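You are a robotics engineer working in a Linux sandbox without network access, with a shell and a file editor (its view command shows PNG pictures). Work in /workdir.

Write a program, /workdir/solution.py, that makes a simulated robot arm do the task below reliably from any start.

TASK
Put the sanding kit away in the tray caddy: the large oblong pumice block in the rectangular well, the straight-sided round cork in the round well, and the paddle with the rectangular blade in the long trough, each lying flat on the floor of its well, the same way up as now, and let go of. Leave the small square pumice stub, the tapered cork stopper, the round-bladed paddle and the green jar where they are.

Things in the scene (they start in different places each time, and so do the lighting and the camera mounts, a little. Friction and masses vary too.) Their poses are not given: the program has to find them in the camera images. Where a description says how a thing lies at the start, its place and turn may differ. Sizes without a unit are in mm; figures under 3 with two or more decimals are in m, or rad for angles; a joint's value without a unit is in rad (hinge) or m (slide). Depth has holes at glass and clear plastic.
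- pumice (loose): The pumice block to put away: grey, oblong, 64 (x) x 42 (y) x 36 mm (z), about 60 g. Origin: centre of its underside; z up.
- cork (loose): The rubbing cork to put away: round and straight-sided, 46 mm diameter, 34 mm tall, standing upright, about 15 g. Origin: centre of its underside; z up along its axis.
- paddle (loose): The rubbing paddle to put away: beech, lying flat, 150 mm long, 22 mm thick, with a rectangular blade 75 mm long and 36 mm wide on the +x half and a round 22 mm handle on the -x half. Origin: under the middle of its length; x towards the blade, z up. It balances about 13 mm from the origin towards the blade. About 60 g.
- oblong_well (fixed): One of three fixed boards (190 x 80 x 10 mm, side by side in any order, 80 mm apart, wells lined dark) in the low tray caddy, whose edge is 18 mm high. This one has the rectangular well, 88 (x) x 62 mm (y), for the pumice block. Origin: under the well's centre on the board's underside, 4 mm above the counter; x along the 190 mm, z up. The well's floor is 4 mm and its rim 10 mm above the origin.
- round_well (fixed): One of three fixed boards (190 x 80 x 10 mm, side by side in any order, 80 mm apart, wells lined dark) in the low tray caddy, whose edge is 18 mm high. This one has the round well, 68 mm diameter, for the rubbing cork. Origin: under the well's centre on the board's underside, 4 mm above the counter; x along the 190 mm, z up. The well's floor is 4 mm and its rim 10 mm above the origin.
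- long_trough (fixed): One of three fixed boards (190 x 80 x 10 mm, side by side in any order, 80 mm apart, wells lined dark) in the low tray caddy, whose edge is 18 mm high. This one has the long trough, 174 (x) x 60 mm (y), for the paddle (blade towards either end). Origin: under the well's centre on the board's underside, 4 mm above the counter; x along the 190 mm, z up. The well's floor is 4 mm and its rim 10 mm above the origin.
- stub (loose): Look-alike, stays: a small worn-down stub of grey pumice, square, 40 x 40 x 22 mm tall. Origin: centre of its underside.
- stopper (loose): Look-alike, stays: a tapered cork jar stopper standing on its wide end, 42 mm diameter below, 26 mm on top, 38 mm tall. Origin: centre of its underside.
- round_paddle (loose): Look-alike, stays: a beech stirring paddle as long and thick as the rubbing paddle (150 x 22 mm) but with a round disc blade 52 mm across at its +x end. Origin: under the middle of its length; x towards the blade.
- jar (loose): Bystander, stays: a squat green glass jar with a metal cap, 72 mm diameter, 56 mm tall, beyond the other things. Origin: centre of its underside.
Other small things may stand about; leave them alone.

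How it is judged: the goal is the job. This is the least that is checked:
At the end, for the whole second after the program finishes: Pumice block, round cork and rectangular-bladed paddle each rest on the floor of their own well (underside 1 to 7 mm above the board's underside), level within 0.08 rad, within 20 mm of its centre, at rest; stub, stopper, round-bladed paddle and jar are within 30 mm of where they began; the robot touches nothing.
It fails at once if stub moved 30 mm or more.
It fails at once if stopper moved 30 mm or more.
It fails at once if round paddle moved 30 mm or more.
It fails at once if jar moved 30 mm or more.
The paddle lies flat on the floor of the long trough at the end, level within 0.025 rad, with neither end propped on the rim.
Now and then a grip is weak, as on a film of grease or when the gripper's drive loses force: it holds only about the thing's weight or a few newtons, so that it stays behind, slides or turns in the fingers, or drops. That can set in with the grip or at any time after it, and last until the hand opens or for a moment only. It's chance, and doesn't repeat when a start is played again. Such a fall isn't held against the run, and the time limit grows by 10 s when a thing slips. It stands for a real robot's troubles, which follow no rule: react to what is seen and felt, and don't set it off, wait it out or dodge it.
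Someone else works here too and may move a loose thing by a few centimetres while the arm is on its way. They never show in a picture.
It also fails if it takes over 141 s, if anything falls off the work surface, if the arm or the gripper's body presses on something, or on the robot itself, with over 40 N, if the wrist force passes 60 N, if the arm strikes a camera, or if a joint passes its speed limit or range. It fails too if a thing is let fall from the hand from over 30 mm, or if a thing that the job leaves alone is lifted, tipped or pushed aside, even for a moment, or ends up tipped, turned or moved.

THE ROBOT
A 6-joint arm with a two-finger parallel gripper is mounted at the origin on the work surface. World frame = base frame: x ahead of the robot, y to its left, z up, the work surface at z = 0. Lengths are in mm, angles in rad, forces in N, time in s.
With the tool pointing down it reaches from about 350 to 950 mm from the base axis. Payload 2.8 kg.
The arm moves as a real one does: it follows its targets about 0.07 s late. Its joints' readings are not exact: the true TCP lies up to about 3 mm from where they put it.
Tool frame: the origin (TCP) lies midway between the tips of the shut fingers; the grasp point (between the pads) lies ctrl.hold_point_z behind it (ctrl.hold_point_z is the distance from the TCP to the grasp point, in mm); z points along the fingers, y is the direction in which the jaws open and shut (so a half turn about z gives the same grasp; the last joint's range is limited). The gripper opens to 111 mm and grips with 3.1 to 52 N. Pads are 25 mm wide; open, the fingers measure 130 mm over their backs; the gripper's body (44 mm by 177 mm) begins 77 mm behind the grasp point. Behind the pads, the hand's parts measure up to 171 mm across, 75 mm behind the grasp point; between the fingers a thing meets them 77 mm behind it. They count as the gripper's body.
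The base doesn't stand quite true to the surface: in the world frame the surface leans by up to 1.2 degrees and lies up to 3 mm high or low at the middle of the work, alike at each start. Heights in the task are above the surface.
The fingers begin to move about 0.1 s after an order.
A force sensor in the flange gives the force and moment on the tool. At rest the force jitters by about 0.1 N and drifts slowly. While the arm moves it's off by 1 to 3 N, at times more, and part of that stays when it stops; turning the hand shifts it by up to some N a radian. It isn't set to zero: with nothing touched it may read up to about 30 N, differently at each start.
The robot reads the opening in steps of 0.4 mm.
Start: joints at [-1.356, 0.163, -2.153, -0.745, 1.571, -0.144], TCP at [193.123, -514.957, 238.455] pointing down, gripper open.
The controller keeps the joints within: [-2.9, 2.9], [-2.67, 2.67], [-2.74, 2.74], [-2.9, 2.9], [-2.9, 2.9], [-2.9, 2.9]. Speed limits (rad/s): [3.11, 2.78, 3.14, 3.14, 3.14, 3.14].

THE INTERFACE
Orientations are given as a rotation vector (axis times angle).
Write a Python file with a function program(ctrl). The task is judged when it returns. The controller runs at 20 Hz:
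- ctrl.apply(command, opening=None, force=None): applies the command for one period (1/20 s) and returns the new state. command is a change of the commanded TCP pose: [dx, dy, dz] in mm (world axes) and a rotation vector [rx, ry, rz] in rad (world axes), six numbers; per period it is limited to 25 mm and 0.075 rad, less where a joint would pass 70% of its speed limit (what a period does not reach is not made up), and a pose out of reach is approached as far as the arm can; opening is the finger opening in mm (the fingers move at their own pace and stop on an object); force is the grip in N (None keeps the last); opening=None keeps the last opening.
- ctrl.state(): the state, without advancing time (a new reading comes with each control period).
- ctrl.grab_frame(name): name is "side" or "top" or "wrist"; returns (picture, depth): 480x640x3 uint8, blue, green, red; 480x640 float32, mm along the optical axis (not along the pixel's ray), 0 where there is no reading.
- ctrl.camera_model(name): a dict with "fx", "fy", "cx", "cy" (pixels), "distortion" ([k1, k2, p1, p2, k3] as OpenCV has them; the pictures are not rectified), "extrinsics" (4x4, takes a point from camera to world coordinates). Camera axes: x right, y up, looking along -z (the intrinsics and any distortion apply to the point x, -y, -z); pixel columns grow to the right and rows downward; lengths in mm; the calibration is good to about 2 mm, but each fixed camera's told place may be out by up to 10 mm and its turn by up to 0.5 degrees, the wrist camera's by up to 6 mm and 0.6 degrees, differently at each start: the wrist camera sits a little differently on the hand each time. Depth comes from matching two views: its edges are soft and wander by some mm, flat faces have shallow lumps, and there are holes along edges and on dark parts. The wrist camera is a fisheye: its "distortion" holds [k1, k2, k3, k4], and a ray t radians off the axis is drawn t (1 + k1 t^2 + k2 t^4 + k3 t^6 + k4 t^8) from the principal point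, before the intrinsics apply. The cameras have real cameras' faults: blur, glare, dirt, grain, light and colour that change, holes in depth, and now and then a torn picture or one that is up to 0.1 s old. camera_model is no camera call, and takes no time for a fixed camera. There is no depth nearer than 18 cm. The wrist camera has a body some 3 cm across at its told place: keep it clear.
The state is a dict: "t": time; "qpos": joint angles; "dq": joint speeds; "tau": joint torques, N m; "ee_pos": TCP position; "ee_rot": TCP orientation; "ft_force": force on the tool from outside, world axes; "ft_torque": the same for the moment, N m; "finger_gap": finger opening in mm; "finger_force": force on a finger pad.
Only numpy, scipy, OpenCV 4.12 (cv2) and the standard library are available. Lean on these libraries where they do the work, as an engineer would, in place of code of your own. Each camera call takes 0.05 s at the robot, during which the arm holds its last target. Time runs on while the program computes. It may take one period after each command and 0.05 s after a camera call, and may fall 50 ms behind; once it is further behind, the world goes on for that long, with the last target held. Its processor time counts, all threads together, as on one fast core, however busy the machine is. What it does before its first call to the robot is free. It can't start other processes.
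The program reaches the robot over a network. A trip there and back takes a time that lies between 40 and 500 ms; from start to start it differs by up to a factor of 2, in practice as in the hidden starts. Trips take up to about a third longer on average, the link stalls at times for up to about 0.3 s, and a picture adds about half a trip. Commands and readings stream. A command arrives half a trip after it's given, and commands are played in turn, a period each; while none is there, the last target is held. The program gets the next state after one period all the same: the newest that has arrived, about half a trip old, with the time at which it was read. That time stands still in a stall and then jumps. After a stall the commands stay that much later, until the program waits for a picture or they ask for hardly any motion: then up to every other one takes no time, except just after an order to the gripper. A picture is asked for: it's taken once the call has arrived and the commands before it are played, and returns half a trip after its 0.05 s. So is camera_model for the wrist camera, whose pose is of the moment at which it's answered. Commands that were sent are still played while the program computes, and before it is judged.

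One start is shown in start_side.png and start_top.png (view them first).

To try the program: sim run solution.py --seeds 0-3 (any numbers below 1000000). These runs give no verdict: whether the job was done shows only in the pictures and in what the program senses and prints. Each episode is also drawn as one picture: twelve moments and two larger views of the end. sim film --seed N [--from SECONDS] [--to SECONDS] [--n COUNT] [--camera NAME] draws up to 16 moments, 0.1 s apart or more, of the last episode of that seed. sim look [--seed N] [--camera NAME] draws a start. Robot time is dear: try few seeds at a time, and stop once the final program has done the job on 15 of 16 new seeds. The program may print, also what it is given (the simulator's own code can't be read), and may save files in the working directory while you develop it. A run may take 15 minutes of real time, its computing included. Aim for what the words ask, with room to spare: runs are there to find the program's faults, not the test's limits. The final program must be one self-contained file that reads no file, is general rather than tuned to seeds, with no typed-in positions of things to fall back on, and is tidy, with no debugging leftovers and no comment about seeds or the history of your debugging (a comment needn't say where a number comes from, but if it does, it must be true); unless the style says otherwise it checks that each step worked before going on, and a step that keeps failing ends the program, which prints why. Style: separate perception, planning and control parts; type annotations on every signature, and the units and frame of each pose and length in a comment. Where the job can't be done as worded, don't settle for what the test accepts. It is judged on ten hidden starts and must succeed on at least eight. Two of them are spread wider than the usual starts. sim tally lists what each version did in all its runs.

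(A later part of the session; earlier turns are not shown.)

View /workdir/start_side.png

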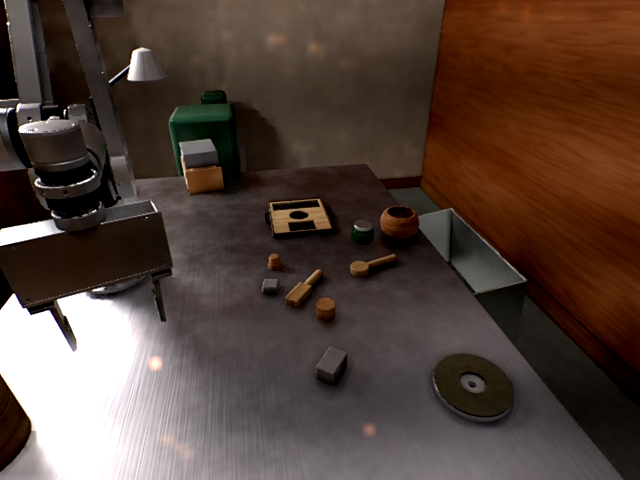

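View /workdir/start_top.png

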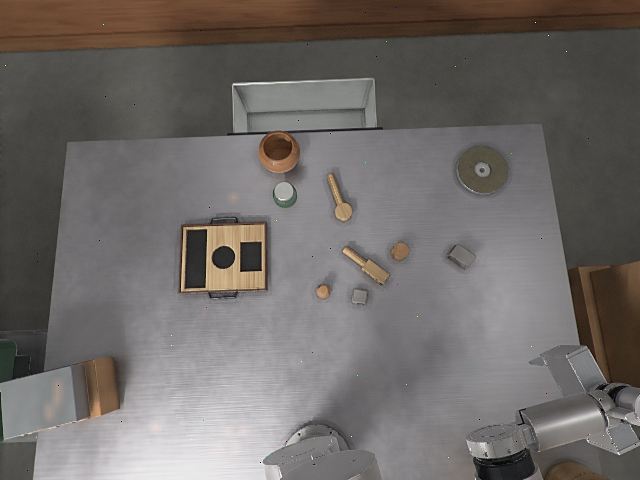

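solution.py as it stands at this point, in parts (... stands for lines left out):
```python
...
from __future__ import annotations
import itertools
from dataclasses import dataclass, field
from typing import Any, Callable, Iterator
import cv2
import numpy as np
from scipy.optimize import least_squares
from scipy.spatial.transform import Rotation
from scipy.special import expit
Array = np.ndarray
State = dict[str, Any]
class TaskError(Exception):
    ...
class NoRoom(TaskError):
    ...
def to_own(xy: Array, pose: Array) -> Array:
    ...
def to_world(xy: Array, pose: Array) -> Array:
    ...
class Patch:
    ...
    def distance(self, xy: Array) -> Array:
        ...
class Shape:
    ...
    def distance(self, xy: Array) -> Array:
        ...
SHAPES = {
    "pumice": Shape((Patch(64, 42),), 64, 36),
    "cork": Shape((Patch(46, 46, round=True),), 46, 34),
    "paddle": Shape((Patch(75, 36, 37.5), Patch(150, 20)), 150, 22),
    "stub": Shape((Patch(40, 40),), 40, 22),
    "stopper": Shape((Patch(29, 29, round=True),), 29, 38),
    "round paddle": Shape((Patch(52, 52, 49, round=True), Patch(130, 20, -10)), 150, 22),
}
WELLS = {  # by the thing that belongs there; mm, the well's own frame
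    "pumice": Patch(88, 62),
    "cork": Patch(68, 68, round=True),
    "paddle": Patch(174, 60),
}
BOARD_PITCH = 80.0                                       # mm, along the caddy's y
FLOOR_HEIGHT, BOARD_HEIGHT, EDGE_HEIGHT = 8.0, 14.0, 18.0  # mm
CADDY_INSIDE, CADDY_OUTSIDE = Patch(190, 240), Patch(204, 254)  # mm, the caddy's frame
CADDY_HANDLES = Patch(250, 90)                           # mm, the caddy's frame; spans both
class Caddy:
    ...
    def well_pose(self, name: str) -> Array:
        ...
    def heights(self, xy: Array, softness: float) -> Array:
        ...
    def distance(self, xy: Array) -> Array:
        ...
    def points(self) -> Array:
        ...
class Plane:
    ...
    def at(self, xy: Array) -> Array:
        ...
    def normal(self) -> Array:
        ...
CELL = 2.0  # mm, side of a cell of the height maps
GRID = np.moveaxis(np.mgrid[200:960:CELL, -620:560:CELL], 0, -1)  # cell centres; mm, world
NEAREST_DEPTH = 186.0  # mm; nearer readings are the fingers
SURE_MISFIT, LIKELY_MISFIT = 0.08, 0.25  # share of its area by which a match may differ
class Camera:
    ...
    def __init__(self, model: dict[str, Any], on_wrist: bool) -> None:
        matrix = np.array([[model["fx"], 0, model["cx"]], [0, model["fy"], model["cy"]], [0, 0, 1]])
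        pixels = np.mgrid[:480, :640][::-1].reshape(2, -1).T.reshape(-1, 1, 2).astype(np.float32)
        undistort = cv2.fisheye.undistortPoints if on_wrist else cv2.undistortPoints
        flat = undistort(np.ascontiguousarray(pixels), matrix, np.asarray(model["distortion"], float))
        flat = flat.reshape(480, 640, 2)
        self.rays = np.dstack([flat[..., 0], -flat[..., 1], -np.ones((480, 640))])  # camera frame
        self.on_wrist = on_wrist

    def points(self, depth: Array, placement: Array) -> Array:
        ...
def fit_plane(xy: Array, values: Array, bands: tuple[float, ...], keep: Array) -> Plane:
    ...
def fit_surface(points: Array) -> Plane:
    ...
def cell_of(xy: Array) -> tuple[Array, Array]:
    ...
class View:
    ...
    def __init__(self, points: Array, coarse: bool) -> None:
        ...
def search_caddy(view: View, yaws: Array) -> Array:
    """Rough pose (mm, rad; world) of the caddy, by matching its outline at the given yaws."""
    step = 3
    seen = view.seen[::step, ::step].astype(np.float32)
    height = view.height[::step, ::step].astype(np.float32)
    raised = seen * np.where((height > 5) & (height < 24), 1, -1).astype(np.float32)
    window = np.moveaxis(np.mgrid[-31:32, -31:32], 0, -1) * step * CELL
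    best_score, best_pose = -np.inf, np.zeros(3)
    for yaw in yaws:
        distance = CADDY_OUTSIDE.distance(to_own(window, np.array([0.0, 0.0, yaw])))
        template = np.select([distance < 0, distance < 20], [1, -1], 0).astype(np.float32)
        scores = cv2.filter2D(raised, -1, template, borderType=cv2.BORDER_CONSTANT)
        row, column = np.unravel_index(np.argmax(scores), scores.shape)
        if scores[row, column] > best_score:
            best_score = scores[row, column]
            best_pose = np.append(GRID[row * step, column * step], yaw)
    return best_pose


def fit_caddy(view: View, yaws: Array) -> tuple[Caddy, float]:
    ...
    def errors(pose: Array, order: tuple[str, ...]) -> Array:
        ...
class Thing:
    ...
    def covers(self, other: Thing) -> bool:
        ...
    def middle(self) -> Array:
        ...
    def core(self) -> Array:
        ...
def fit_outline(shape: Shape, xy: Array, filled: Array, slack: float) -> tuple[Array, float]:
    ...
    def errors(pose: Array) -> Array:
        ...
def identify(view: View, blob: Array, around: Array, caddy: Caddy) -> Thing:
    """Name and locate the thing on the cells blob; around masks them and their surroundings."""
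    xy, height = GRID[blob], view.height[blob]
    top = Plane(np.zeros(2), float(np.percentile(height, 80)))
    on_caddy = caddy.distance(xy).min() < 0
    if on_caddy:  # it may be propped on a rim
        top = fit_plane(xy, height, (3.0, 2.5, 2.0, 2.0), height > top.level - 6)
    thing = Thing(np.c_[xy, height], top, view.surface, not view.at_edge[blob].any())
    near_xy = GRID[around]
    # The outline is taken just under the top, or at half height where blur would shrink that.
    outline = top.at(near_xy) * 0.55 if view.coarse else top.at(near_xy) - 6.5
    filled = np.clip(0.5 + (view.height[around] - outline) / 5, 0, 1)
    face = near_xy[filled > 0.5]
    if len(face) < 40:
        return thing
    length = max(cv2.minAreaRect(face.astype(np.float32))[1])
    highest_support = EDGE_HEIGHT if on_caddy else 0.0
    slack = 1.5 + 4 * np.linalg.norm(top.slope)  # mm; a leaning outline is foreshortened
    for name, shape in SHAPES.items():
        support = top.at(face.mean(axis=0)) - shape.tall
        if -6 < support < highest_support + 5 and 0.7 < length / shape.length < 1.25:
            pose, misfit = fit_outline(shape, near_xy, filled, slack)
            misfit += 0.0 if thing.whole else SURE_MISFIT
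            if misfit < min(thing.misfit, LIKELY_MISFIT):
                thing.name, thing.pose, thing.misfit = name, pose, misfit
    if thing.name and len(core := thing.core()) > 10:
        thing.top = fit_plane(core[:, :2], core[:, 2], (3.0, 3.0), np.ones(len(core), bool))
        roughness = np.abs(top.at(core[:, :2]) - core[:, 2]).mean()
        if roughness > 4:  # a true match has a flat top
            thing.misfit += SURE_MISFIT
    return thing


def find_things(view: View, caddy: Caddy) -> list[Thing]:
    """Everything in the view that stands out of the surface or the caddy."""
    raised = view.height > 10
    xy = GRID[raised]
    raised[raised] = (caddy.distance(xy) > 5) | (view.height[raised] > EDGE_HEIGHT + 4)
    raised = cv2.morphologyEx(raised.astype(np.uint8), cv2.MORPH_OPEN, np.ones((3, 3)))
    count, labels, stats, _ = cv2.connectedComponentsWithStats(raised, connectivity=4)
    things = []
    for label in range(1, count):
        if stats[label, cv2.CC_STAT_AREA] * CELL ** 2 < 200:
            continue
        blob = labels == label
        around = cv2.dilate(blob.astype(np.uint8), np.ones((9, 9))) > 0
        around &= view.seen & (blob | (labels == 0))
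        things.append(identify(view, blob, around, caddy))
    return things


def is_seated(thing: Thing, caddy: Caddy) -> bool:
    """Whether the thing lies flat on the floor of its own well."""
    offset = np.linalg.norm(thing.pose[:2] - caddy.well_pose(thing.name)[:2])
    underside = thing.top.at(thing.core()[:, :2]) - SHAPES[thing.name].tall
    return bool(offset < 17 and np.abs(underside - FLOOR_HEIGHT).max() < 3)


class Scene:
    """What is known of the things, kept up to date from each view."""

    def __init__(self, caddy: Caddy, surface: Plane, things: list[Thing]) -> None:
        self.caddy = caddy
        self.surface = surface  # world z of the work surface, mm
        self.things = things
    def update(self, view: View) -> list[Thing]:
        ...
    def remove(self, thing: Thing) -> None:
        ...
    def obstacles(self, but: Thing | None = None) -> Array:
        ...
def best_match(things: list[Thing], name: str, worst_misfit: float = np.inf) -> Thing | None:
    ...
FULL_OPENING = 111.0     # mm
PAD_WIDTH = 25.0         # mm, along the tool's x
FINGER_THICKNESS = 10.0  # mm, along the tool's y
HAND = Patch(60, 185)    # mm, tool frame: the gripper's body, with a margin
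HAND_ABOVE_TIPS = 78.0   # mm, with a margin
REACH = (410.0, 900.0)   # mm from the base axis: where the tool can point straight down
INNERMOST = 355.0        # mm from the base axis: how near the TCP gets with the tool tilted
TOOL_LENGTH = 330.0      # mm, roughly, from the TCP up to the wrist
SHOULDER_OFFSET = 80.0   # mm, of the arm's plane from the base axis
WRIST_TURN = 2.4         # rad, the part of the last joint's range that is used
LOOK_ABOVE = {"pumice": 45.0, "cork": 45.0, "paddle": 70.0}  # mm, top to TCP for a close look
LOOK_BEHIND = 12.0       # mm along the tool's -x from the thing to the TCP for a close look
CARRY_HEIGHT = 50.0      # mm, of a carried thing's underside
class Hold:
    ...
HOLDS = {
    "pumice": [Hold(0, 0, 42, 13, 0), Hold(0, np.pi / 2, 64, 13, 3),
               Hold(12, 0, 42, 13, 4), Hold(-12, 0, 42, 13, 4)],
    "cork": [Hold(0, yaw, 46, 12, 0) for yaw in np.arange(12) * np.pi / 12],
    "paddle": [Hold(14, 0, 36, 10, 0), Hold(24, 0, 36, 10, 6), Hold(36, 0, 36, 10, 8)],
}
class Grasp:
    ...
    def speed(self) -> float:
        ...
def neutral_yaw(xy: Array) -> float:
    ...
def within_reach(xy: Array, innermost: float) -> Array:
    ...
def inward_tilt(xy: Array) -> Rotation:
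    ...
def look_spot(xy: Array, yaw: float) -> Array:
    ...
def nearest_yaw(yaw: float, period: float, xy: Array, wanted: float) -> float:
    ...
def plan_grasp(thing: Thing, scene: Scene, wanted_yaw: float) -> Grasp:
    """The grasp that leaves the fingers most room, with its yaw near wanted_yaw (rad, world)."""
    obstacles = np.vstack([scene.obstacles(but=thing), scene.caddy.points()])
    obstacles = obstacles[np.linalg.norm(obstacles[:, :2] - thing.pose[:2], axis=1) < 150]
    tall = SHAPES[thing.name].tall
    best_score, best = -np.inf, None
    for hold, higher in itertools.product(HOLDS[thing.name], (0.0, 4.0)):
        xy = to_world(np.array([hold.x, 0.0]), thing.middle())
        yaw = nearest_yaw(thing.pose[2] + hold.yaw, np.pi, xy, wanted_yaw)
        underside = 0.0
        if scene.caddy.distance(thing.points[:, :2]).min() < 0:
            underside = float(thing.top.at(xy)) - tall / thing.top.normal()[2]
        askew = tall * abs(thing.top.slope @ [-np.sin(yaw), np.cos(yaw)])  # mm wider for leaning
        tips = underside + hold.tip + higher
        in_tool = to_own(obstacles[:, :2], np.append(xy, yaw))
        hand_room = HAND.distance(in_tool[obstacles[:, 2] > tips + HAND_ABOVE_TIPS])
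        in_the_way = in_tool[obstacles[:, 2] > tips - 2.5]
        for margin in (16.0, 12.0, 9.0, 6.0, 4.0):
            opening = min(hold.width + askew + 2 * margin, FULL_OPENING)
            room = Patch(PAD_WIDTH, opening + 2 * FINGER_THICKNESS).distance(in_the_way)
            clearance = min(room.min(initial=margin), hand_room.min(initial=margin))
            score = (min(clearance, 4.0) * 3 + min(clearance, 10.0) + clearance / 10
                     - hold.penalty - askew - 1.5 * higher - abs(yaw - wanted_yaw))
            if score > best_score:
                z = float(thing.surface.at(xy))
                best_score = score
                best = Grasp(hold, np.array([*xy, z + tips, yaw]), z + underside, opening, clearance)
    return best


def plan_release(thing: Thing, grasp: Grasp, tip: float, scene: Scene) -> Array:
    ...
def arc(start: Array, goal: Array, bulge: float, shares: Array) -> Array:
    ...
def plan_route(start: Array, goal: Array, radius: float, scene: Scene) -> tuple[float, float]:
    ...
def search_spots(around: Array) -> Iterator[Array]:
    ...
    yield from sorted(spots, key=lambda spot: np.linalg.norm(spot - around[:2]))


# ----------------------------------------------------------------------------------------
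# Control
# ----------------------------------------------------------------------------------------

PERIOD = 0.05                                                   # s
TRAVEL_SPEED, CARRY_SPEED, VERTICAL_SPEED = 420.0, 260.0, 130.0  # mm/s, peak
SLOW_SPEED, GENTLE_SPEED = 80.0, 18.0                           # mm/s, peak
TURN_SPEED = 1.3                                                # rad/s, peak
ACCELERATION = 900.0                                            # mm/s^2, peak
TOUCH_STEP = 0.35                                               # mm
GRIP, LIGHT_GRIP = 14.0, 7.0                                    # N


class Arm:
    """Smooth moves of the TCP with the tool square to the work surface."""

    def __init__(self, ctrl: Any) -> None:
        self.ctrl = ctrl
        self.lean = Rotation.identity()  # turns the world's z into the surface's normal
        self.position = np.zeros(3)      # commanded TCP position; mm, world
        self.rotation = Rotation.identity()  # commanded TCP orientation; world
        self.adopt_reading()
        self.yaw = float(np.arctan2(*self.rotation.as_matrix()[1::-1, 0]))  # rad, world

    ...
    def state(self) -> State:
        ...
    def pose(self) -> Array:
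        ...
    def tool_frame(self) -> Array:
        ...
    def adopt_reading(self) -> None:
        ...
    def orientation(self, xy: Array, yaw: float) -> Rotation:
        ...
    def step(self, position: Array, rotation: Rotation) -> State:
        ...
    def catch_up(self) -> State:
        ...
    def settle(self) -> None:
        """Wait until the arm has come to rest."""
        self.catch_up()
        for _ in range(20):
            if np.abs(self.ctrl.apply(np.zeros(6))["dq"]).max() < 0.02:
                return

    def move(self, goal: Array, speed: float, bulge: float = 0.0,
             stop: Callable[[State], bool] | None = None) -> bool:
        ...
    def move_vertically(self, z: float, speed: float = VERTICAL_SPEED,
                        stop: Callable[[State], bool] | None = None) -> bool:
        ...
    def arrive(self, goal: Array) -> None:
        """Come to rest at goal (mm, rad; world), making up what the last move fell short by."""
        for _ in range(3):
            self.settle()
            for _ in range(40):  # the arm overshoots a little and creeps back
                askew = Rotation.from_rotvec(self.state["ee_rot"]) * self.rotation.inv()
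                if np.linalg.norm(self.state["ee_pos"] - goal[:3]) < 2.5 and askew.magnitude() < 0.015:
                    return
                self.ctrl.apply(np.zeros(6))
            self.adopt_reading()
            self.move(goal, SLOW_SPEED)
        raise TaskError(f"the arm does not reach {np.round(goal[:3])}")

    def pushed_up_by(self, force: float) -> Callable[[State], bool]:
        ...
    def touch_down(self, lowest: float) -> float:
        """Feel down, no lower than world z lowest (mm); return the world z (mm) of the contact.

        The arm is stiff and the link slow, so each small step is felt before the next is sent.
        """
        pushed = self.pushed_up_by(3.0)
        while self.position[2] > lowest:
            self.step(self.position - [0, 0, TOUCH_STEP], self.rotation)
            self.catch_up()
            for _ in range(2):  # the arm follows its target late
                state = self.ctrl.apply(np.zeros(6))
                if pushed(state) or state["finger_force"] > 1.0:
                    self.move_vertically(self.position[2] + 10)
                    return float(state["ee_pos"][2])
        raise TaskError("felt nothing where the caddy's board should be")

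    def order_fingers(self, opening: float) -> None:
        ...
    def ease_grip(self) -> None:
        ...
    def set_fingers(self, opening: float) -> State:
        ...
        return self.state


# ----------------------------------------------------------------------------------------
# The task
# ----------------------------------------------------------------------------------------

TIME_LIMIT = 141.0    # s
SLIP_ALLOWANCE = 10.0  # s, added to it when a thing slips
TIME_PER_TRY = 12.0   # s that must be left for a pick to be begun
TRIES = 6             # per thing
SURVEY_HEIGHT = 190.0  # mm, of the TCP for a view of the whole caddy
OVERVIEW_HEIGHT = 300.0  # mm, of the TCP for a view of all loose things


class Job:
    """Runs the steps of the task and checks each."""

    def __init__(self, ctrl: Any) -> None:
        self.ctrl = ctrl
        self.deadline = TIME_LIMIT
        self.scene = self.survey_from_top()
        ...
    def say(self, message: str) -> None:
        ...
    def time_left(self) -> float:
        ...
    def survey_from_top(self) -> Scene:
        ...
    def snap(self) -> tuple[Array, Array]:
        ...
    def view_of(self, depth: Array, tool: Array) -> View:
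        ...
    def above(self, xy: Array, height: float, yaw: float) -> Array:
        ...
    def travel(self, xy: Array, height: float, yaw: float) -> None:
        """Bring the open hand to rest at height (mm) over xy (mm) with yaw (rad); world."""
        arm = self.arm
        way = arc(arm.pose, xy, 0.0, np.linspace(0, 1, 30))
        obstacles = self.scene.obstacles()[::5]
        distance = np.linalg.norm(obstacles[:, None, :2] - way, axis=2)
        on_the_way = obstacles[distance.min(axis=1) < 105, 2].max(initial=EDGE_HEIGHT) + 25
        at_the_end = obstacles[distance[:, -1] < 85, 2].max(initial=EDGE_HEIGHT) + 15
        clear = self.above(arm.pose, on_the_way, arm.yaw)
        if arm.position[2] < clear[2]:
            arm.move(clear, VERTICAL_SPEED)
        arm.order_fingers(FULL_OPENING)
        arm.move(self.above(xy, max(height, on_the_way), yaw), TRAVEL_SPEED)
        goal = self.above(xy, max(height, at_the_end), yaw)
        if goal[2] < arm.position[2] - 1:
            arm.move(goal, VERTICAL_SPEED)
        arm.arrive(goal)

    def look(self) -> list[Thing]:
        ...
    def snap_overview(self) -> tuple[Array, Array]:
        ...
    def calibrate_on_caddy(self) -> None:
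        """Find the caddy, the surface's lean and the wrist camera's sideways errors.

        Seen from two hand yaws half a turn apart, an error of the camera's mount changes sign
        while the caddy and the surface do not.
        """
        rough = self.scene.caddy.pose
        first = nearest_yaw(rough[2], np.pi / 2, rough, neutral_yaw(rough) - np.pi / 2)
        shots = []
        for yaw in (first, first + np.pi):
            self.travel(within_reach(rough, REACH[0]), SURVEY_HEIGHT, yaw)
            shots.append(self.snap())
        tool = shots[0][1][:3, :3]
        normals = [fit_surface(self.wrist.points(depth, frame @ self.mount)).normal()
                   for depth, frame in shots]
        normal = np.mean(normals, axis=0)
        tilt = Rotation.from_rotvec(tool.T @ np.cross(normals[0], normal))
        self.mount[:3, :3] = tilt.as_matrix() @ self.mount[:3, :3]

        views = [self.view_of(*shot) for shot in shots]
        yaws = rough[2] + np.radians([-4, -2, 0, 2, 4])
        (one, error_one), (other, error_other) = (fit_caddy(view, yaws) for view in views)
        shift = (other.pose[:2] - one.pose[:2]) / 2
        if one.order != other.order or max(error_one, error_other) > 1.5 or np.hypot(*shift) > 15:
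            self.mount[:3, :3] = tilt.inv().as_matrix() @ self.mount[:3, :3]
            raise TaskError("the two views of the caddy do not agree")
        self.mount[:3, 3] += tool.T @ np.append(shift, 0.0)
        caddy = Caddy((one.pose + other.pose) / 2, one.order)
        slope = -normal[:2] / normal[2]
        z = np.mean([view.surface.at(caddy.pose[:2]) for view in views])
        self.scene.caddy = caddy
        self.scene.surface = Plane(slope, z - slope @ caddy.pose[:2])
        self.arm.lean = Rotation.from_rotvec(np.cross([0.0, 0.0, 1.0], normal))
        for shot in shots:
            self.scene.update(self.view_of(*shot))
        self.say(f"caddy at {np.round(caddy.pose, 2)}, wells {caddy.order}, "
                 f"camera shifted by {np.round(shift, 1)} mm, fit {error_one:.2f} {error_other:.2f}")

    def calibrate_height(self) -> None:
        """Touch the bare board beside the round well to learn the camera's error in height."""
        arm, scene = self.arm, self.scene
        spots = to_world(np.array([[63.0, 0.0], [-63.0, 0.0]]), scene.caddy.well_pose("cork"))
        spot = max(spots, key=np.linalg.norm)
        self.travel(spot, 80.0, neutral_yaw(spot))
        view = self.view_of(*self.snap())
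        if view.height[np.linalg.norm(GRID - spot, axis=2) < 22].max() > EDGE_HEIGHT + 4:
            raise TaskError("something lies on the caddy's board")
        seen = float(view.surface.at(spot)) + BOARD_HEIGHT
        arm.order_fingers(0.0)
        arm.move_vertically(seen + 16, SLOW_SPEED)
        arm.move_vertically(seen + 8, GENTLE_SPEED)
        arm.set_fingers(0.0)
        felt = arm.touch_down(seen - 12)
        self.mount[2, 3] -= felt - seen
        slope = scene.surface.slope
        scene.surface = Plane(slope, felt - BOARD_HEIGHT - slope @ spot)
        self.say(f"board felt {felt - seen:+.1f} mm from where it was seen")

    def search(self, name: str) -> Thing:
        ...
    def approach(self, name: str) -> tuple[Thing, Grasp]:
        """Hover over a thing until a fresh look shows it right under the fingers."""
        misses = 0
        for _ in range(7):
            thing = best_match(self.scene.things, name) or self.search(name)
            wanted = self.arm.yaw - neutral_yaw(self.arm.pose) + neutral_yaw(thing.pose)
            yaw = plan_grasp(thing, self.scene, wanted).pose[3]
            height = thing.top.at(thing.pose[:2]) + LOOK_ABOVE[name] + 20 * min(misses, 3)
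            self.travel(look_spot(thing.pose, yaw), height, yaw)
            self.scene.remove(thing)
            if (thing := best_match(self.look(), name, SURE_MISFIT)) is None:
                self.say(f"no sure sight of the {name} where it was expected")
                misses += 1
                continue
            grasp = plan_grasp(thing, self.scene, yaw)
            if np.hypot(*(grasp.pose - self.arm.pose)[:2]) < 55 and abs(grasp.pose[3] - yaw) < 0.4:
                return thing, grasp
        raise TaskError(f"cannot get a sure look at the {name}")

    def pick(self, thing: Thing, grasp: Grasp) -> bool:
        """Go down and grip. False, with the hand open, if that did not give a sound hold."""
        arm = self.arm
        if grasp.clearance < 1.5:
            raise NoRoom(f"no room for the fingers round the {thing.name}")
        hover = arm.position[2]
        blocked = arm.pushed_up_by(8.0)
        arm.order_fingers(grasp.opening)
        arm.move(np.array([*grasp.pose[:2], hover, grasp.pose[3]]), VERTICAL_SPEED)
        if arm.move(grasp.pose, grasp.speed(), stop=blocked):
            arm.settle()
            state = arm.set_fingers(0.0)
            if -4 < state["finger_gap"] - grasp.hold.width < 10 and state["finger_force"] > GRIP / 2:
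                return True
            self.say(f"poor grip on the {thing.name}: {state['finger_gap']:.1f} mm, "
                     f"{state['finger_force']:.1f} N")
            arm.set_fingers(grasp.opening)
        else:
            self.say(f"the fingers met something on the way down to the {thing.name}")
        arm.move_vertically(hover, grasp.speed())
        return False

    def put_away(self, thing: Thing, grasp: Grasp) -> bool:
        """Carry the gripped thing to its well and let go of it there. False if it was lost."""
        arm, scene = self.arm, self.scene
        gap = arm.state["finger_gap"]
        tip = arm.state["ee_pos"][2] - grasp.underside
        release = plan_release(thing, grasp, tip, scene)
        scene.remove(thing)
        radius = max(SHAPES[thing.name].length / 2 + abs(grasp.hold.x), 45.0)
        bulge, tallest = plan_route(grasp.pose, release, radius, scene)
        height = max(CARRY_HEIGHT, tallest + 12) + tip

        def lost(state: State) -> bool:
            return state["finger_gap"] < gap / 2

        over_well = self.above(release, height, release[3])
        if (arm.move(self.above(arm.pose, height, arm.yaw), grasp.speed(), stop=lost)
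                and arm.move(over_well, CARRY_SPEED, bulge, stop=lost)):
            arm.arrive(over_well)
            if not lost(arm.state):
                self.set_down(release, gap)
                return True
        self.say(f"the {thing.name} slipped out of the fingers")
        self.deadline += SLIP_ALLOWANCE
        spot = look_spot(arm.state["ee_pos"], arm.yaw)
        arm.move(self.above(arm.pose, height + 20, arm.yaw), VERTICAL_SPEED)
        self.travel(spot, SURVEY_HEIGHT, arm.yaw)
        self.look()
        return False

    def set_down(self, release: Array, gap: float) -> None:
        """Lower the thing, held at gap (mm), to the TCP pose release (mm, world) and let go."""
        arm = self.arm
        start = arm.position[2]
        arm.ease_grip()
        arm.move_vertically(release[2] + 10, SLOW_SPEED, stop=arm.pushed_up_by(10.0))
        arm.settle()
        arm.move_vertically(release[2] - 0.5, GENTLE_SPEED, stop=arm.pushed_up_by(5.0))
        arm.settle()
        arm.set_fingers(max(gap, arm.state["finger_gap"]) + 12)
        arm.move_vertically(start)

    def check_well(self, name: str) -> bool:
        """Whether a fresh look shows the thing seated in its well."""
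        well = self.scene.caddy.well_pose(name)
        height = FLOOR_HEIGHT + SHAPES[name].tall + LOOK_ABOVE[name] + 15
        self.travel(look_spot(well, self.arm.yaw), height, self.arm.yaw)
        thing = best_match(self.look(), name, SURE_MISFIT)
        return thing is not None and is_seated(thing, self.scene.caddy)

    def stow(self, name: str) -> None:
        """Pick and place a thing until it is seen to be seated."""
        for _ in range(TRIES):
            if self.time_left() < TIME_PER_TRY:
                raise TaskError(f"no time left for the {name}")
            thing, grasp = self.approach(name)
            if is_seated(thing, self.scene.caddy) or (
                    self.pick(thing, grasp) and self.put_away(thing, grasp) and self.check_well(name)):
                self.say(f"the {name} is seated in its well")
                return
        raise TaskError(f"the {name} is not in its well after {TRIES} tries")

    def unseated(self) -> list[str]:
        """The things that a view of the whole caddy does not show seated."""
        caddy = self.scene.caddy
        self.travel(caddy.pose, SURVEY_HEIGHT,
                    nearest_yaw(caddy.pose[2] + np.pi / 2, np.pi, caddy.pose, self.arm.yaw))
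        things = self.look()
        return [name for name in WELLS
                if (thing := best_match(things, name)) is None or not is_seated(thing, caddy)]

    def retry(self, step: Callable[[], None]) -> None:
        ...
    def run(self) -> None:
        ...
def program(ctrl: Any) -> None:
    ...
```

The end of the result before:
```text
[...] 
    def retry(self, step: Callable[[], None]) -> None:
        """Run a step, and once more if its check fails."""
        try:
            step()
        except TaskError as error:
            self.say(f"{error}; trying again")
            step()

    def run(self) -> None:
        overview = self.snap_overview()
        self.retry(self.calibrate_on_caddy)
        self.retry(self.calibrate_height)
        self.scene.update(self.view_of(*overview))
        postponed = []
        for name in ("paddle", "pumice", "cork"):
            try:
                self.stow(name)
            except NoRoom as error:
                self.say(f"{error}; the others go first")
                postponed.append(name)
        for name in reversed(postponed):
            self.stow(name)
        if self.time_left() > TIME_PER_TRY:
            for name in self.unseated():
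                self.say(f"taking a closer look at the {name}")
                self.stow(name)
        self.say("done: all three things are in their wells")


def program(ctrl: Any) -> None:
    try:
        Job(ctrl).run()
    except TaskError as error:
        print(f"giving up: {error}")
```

```bash
cd /workdir; python3 - <<'E'
exec(open('ed.py').read())
between("            self.catch_up()\n            for _ in range(2):","                if pushed(state) or","""            state = self.catch_up()
            followed = state["t"] + 0.07  # s; the arm follows its target late
            while state["t"] < followed:
                state = self.ctrl.apply(np.zeros(6))
""")
rep("""state["finger_force"] > 1.0:
                    self.move_vertically(self.position[2] + 10)
""","""state["finger_force"] > 1.0:  # N
                    self.move_vertically(self.position[2] + 10)  # mm
""")
rep("""        flat = undistort(np.ascontiguousarray(pixels), matrix, np.asarray(model["distortion"], float))
        flat = flat.reshape(480, 640, 2)
""","""        distortion = np.asarray(model["distortion"], float)
        flat = undistort(np.ascontiguousarray(pixels), matrix, distortion).reshape(480, 640, 2)
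""")
rep("""                best_score = score
                best = Grasp(hold, np.array([*xy, z + tips, yaw]), z + underside, opening, clearance)
""","""                pose = np.array([*xy, z + tips, yaw])
                best_score, best = score, Grasp(hold, pose, z + underside, opening, clearance)
""")
rep("""                if np.linalg.norm(self.state["ee_pos"] - goal[:3]) < 2.5 and askew.magnitude() < 0.015:
""","""                off = np.linalg.norm(self.state["ee_pos"] - goal[:3])
                if off < 2.5 and askew.magnitude() < 0.015:  # mm, rad
""")
between("""        self.say(f"caddy at""","    def calibrate_height","""        self.say(f"caddy at {np.round(caddy.pose, 2)} with wells {caddy.order}; "
                 f"wrist camera corrected by {np.round(shift, 1)} mm")

""")
rep("""            if -4 < state["finger_gap"] - grasp.hold.width < 10 and state["finger_force"] > GRIP / 2:
""","""            wider = state["finger_gap"] - grasp.hold.width  # mm; a leaning thing grips wider
            if -4 < wider < 10 and state["finger_force"] > GRIP / 2:
""")
between("            if is_seated(thing, self.scene.caddy) or (","        raise TaskError(f\"the {name} is not in its","""            if not is_seated(thing, self.scene.caddy):
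                if not (self.pick(thing, grasp) and self.put_away(thing, grasp)):
                    continue
                thing = self.look_into_well(name)
            if thing is not None and is_seated(thing, self.scene.caddy):
                self.say(f"the {name} is seated, {off_centre(thing, self.scene.caddy):.1f} mm "
                         "from the centre of its well")
                return
            self.say(f"the {name} is not seen lying flat in its well")
""")
rep('''    def check_well(self, name: str) -> bool:
        """Whether a fresh look shows the thing seated in its well."""''','''    def look_into_well(self, name: str) -> Thing | None:
        """The thing as seen from above its well, if it is in sure sight."""''')
rep("""        thing = best_match(self.look(), name, SURE_MISFIT)
        return thing is not None and is_seated(thing, self.scene.caddy)
""","""        return best_match(self.look(), name, SURE_MISFIT)
""")
rep("LOOK_ABOVE[name] + 15\n","LOOK_ABOVE[name] + 15  # mm\n")
between("def is_seated(","class Scene:",'''def off_centre(thing: Thing, caddy: Caddy) -> float:
    """Distance (mm) of a thing from the centre of its own well."""
    return float(np.linalg.norm(thing.pose[:2] - caddy.well_pose(thing.name)[:2]))


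def is_seated(thing: Thing, caddy: Caddy) -> bool:
    """Whether the thing lies flat on the floor of its own well."""
    underside = thing.top.at(thing.core()[:, :2]) - SHAPES[thing.name].tall  # heights, mm
    return bool(off_centre(thing, caddy) < 17 and np.abs(underside - FLOOR_HEIGHT).max() < 3)


''')
rep("""        things = self.look()
        return [name for name in WELLS
                if (thing := best_match(things, name)) is None or not is_seated(thing, caddy)]
""","""        seated = {thing.name for thing in self.look()
                  if thing.name in WELLS and thing.misfit < SURE_MISFIT and is_seated(thing, caddy)}
        return [name for name in WELLS if name not in seated]
""")
rep("""        on_the_way = obstacles[""","""        # Heights (mm) that clear what stands within the sweep (mm) of the open fingers.
        on_the_way = obstacles[""")
rep("""        for margin in (16.0, 12.0, 9.0, 6.0, 4.0):
""","""        for margin in (16.0, 12.0, 9.0, 6.0, 4.0):  # mm from each pad to the thing
""")
rep("(0.0, 4.0)):\n","(0.0, 4.0)):  # higher: mm\n")
rep("""        tips = underside + hold.tip + higher
""","""        tips = underside + hold.tip + higher  # height, mm
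""")
rep("""        underside = 0.0
""","""        underside = 0.0  # height, mm
""")
rep("""            score = (min(""","""            # The first millimetres of clearance count most.
            score = (min(""")
rep("axis=1) < 150]\n","axis=1) < 150]  # mm\n")
rep("abs(grasp.hold.x), 45.0)\n","abs(grasp.hold.x), 45.0)  # mm, swept\n")
rep("tallest + 12) + tip\n","tallest + 12) + tip  # mm, of the TCP\n")
rep("""        tip = arm.state["ee_pos"][2] - grasp.underside
""","""        tip = arm.state["ee_pos"][2] - grasp.underside  # mm, TCP above the thing's underside
""")
rep("""        gap = arm.state["finger_gap"]
        tip""","""        gap = arm.state["finger_gap"]  # mm
        tip""")
rep("""        hover = arm.position[2]
""","""        hover = arm.position[2]  # world z, mm
""")
rep("""        start = arm.position[2]
        arm.ease""","""        start = arm.position[2]  # world z, mm; the offsets below are in mm too
        arm.ease""")
rep("""        spots = to_world(np.array([[63.0, 0.0], [-63.0, 0.0]]), scene.caddy.well_pose("cork"))
        spot = max(spots, key=np.linalg.norm)
""","""        beside = np.array([[63.0, 0.0], [-63.0, 0.0]])  # mm, the round well's frame
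        spot = max(to_world(beside, scene.caddy.well_pose("cork")), key=np.linalg.norm)
""")
rep("+ BOARD_HEIGHT\n        arm.order","+ BOARD_HEIGHT  # world z of the board, mm\n        arm.order")
rep("""other.pose[:2] - one.pose[:2]) / 2
""","""other.pose[:2] - one.pose[:2]) / 2  # mm, world, at the first yaw
""")
rep("""        rough = self.scene.caddy.pose
""","""        rough = self.scene.caddy.pose  # mm, rad; world
""")
rep("""            grasp = plan_grasp(thing, self.scene, yaw)
            if np.hypot(*(grasp.pose - self.arm.pose)[:2]) < 55 and abs(grasp.pose[3] - yaw) < 0.4:
""","""            grasp = plan_grasp(thing, self.scene, yaw)
            off = grasp.pose - self.arm.pose  # mm, rad; world
            if np.hypot(*off[:2]) < 55 and abs(off[3]) < 0.4:
""")
rep("""    raised = view.height > 10
""","""    raised = view.height > 10  # mm
""")
rep("""CELL ** 2 < 200:
""","""CELL ** 2 < 200:  # mm^2
""")
rep("""        support = top.at(face.mean(axis=0)) - shape.tall
""","""        support = top.at(face.mean(axis=0)) - shape.tall  # height of what it stands on, mm
""")
rep("roughness > 4:  # a true","roughness > 4:  # mm; a true")
between("PERIOD = 0.05","class Arm:","""PERIOD = 0.05           # s
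TRAVEL_SPEED = 420.0    # mm/s, peak, as are the next four
CARRY_SPEED = 260.0
VERTICAL_SPEED = 130.0
SLOW_SPEED = 80.0
GENTLE_SPEED = 18.0
TURN_SPEED = 1.3        # rad/s, peak
ACCELERATION = 900.0    # mm/s^2, peak
TOUCH_STEP = 0.35       # mm
GRIP = 14.0             # N
LIGHT_GRIP = 7.0        # N


""")
between("TIME_LIMIT = 141","class Job:","""TIME_LIMIT = 141.0       # s
SLIP_ALLOWANCE = 10.0    # s, added to the limit when a thing slips
TIME_PER_TRY = 12.0      # s that must be left for a pick to be begun
TRIES = 6                # per thing
SURVEY_HEIGHT = 190.0    # mm, of the TCP for a view of the whole caddy
OVERVIEW_HEIGHT = 300.0  # mm, of the TCP for a view of all loose things


""")
save()
E
awk 'length>100{print FILENAME": "FNR": "length}' solution.py; rm -f data/r19*; sim run solution.py --seeds 100-107 | cut -c1-200
```

```text
seed 100: ran (76.53 s, 1.1 s of it while the program computed)
  peaks (forces smoothed over 0.04 s; joint_speed as a share of its limit): {'wrist_N': 11.74, 'joint_speed': 0.57}
  printed:
    [ 11.6 s] caddy at [ 4.9344e+02  1.7453e+02 -1.9000e-01] with wells ('pumice', 'cork', 'paddle'); wrist camera corrected by [-1.9 -3.7] mm
    [ 28.8 s] board felt -2.3 mm from where it was seen
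    [ 44.0 s] the paddle is seated, 0.7 mm from the centre of its well
    [ 59.5 s] the pumice is seated, 1.0 mm from the centre of its well
    [ 73.3 s] the cork is seated, 0.2 mm from the centre of its well
    [ 75.1 s] done: all three things are in their wells
seed 101: ran (82.27 s, 0.97 s of it while the program computed)
  peaks (forces smoothed over 0.04 s; joint_speed as a share of its limit): {'wrist_N': 14.06, 'joint_speed': 0.62}
  printed:
    [ 12.1 s] caddy at [4.7874e+02 2.9868e+02 4.0000e-02] with wells ('paddle', 'pumice', 'cork'); wrist camera corrected by [ 0.2 -2.5] mm
    [ 30.9 s] board felt -2.6 mm from where it was seen
    [ 46.2 s] the paddle is seated, 0.6 mm from the centre of its well
    [ 62.1 s] the pumice is seated, 0.2 mm from the centre of its well
    [ 79.0 s] the cork is seated, 0.8 mm from the centre of its well
    [ 80.9 s] done: all three things are in their wells
seed 102: ran (70.42 s, 0.97 s of it while the program computed)
  peaks (forces smoothed over 0.04 s; joint_speed as a share of its limit): {'wrist_N': 5.6, 'joint_speed': 0.6}; upsets: ['pumice was moved 26 mm at 22.6 s']
  printed:
    [ 11.2 s] caddy at [ 5.5009e+02  1.5344e+02 -8.0000e-02] with wells ('paddle', 'cork', 'pumice'); wrist camera corrected by [-1.6  2.5] mm
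    [ 20.0 s] board felt +4.9 mm from where it was seen
    [ 33.7 s] the paddle is seated, 1.0 mm from the centre of its well
    [ 52.2 s] the pumice is seated, 1.8 mm from the centre of its well
    [ 67.3 s] the cork is seated, 0.7 mm from the centre of its well
    [ 69.0 s] done: all three things are in their wells
seed 103: ran (77.43 s, 1.15 s of it while the program computed)
  peaks (forces smoothed over 0.04 s; joint_speed as a share of its limit): {'wrist_N': 15.77, 'joint_speed': 0.52}; upsets: ['pumice was moved 18 mm at 42.8 s']
  printed:
    [ 10.8 s] caddy at [5.8620e+02 2.8675e+02 1.4000e-01] with wells ('cork', 'pumice', 'paddle'); wrist camera corrected by [ 2.6 -1.8] mm
    [ 24.0 s] board felt -0.3 mm from where it was seen
    [ 40.8 s] the paddle is seated, 0.8 mm from the centre of its well
    [ 59.6 s] the pumice is seated, 1.7 mm from the centre of its well
    [ 74.6 s] the cork is seated, 1.2 mm from the centre of its well
    [ 76.0 s] done: all three things are in their wells
seed 104: ran (70.88 s, 1.11 s of it while the program computed)
  peaks (forces smoothed over 0.04 s; joint_speed as a share of its limit): {'wrist_N': 14.35, 'joint_speed': 0.61}
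  printed:
    [ 10.8 s] caddy at [ 5.0416e+02  1.9651e+02 -1.5000e-01] with wells ('paddle', 'cork', 'pumice'); wrist camera corrected by [-2.8 -3. ] mm
    [ 25.5 s] board felt -2.7 mm from where it was seen
    [ 39.3 s] the paddle is seated, 1.1 mm from the centre of its well
    [ 53.4 s] the pumice is seated, 0.9 mm from the centre of its well
    [ 68.0 s] the cork is seated, 0.5 mm from the centre of its well
    [ 69.5 s] done: all three things are in their wells
seed 105: ran (78.01 s, 0.96 s of it while the program computed)
  peaks (forces smoothed over 0.04 s; joint_speed as a share of its limit): {'wrist_N': 22.1, 'joint_speed': 0.61}; upsets: ['pumice was moved 29 mm at 47.1 s']
  printed:
    [ 11.4 s] caddy at [4.3090e+02 1.9543e+02 1.0000e-02] with wells ('pumice', 'paddle', 'cork'); wrist camera corrected by [5.4 0.6] mm
    [ 29.3 s] board felt -2.0 mm from where it was seen
    [ 45.1 s] the paddle is seated, 0.8 mm from the centre of its well
    [ 60.5 s] the pumice is seated, 0.7 mm from the centre of its well
    [ 74.5 s] the cork is seated, 0.9 mm from the centre of its well
    [ 76.6 s] done: all three things are in their wells
seed 106: ran (71.72 s, 1.17 s of it while the program computed)
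  peaks (forces smoothed over 0.04 s; joint_speed as a share of its limit): {'wrist_N': 12.36, 'joint_speed': 0.56}
  printed:
    [ 11.5 s] caddy at [ 6.1791e+02  2.6496e+02 -2.0000e-02] with wells ('paddle', 'cork', 'pumice'); wrist camera corrected by [ 1.1 -0. ] mm
    [ 26.0 s] board felt -2.6 mm from where it was seen
    [ 40.7 s] the paddle is seated, 1.2 mm from the centre of its well
    [ 53.7 s] the pumice is seated, 0.7 mm from the centre of its well
    [ 69.0 s] the cork is seated, 1.7 mm from the centre of its well
    [ 70.3 s] done: all three things are in their wells
seed 107: ran (80.67 s, 1.09 s of it while the program computed)
  peaks (forces smoothed over 0.04 s; joint_speed as a share of its limit): {'wrist_N': 24.63, 'joint_speed': 0.53}
  printed:
    [ 11.7 s] caddy at [4.7735e+02 9.7470e+01 1.0000e-01] with wells ('cork', 'pumice', 'paddle'); wrist camera corrected by [ 2.1 -0.5] mm
    [ 26.8 s] board felt -0.1 mm from where it was seen
    [ 32.9 s] poor grip on the paddle: 36.1 mm, 2.6 N
    [ 47.0 s] the paddle is seated, 0.3 mm from the centre of its well
    [ 51.8 s] poor grip on the pumice: 41.8 mm, 6.6 N
    [ 64.9 s] the pumice is seated, 0.3 mm from the centre of its well
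    [ 77.7 s] the cork is seated, 1.2 mm from the centre of its well
    [ 79.3 s] done: all three things are in their wells
seed 100 drawn, picture: /workdir/pics/film_34_100.png
seed 101 drawn, picture: /workdir/pics/film_34_101.png
seed 102 drawn, picture: /workdir/pics/film_34_102.png
seed 103 drawn, picture: /workdir/pics/film_34_103.png
seed 104 drawn, picture: /workdir/pics/film_34_104.png
seed 105 drawn, picture: /workdir/pics/film_34_105.png
seed 106 drawn, picture: /workdir/pics/film_34_106.png
seed 107 drawn, picture: /workdir/pics/film_34_107.png
8 run
```

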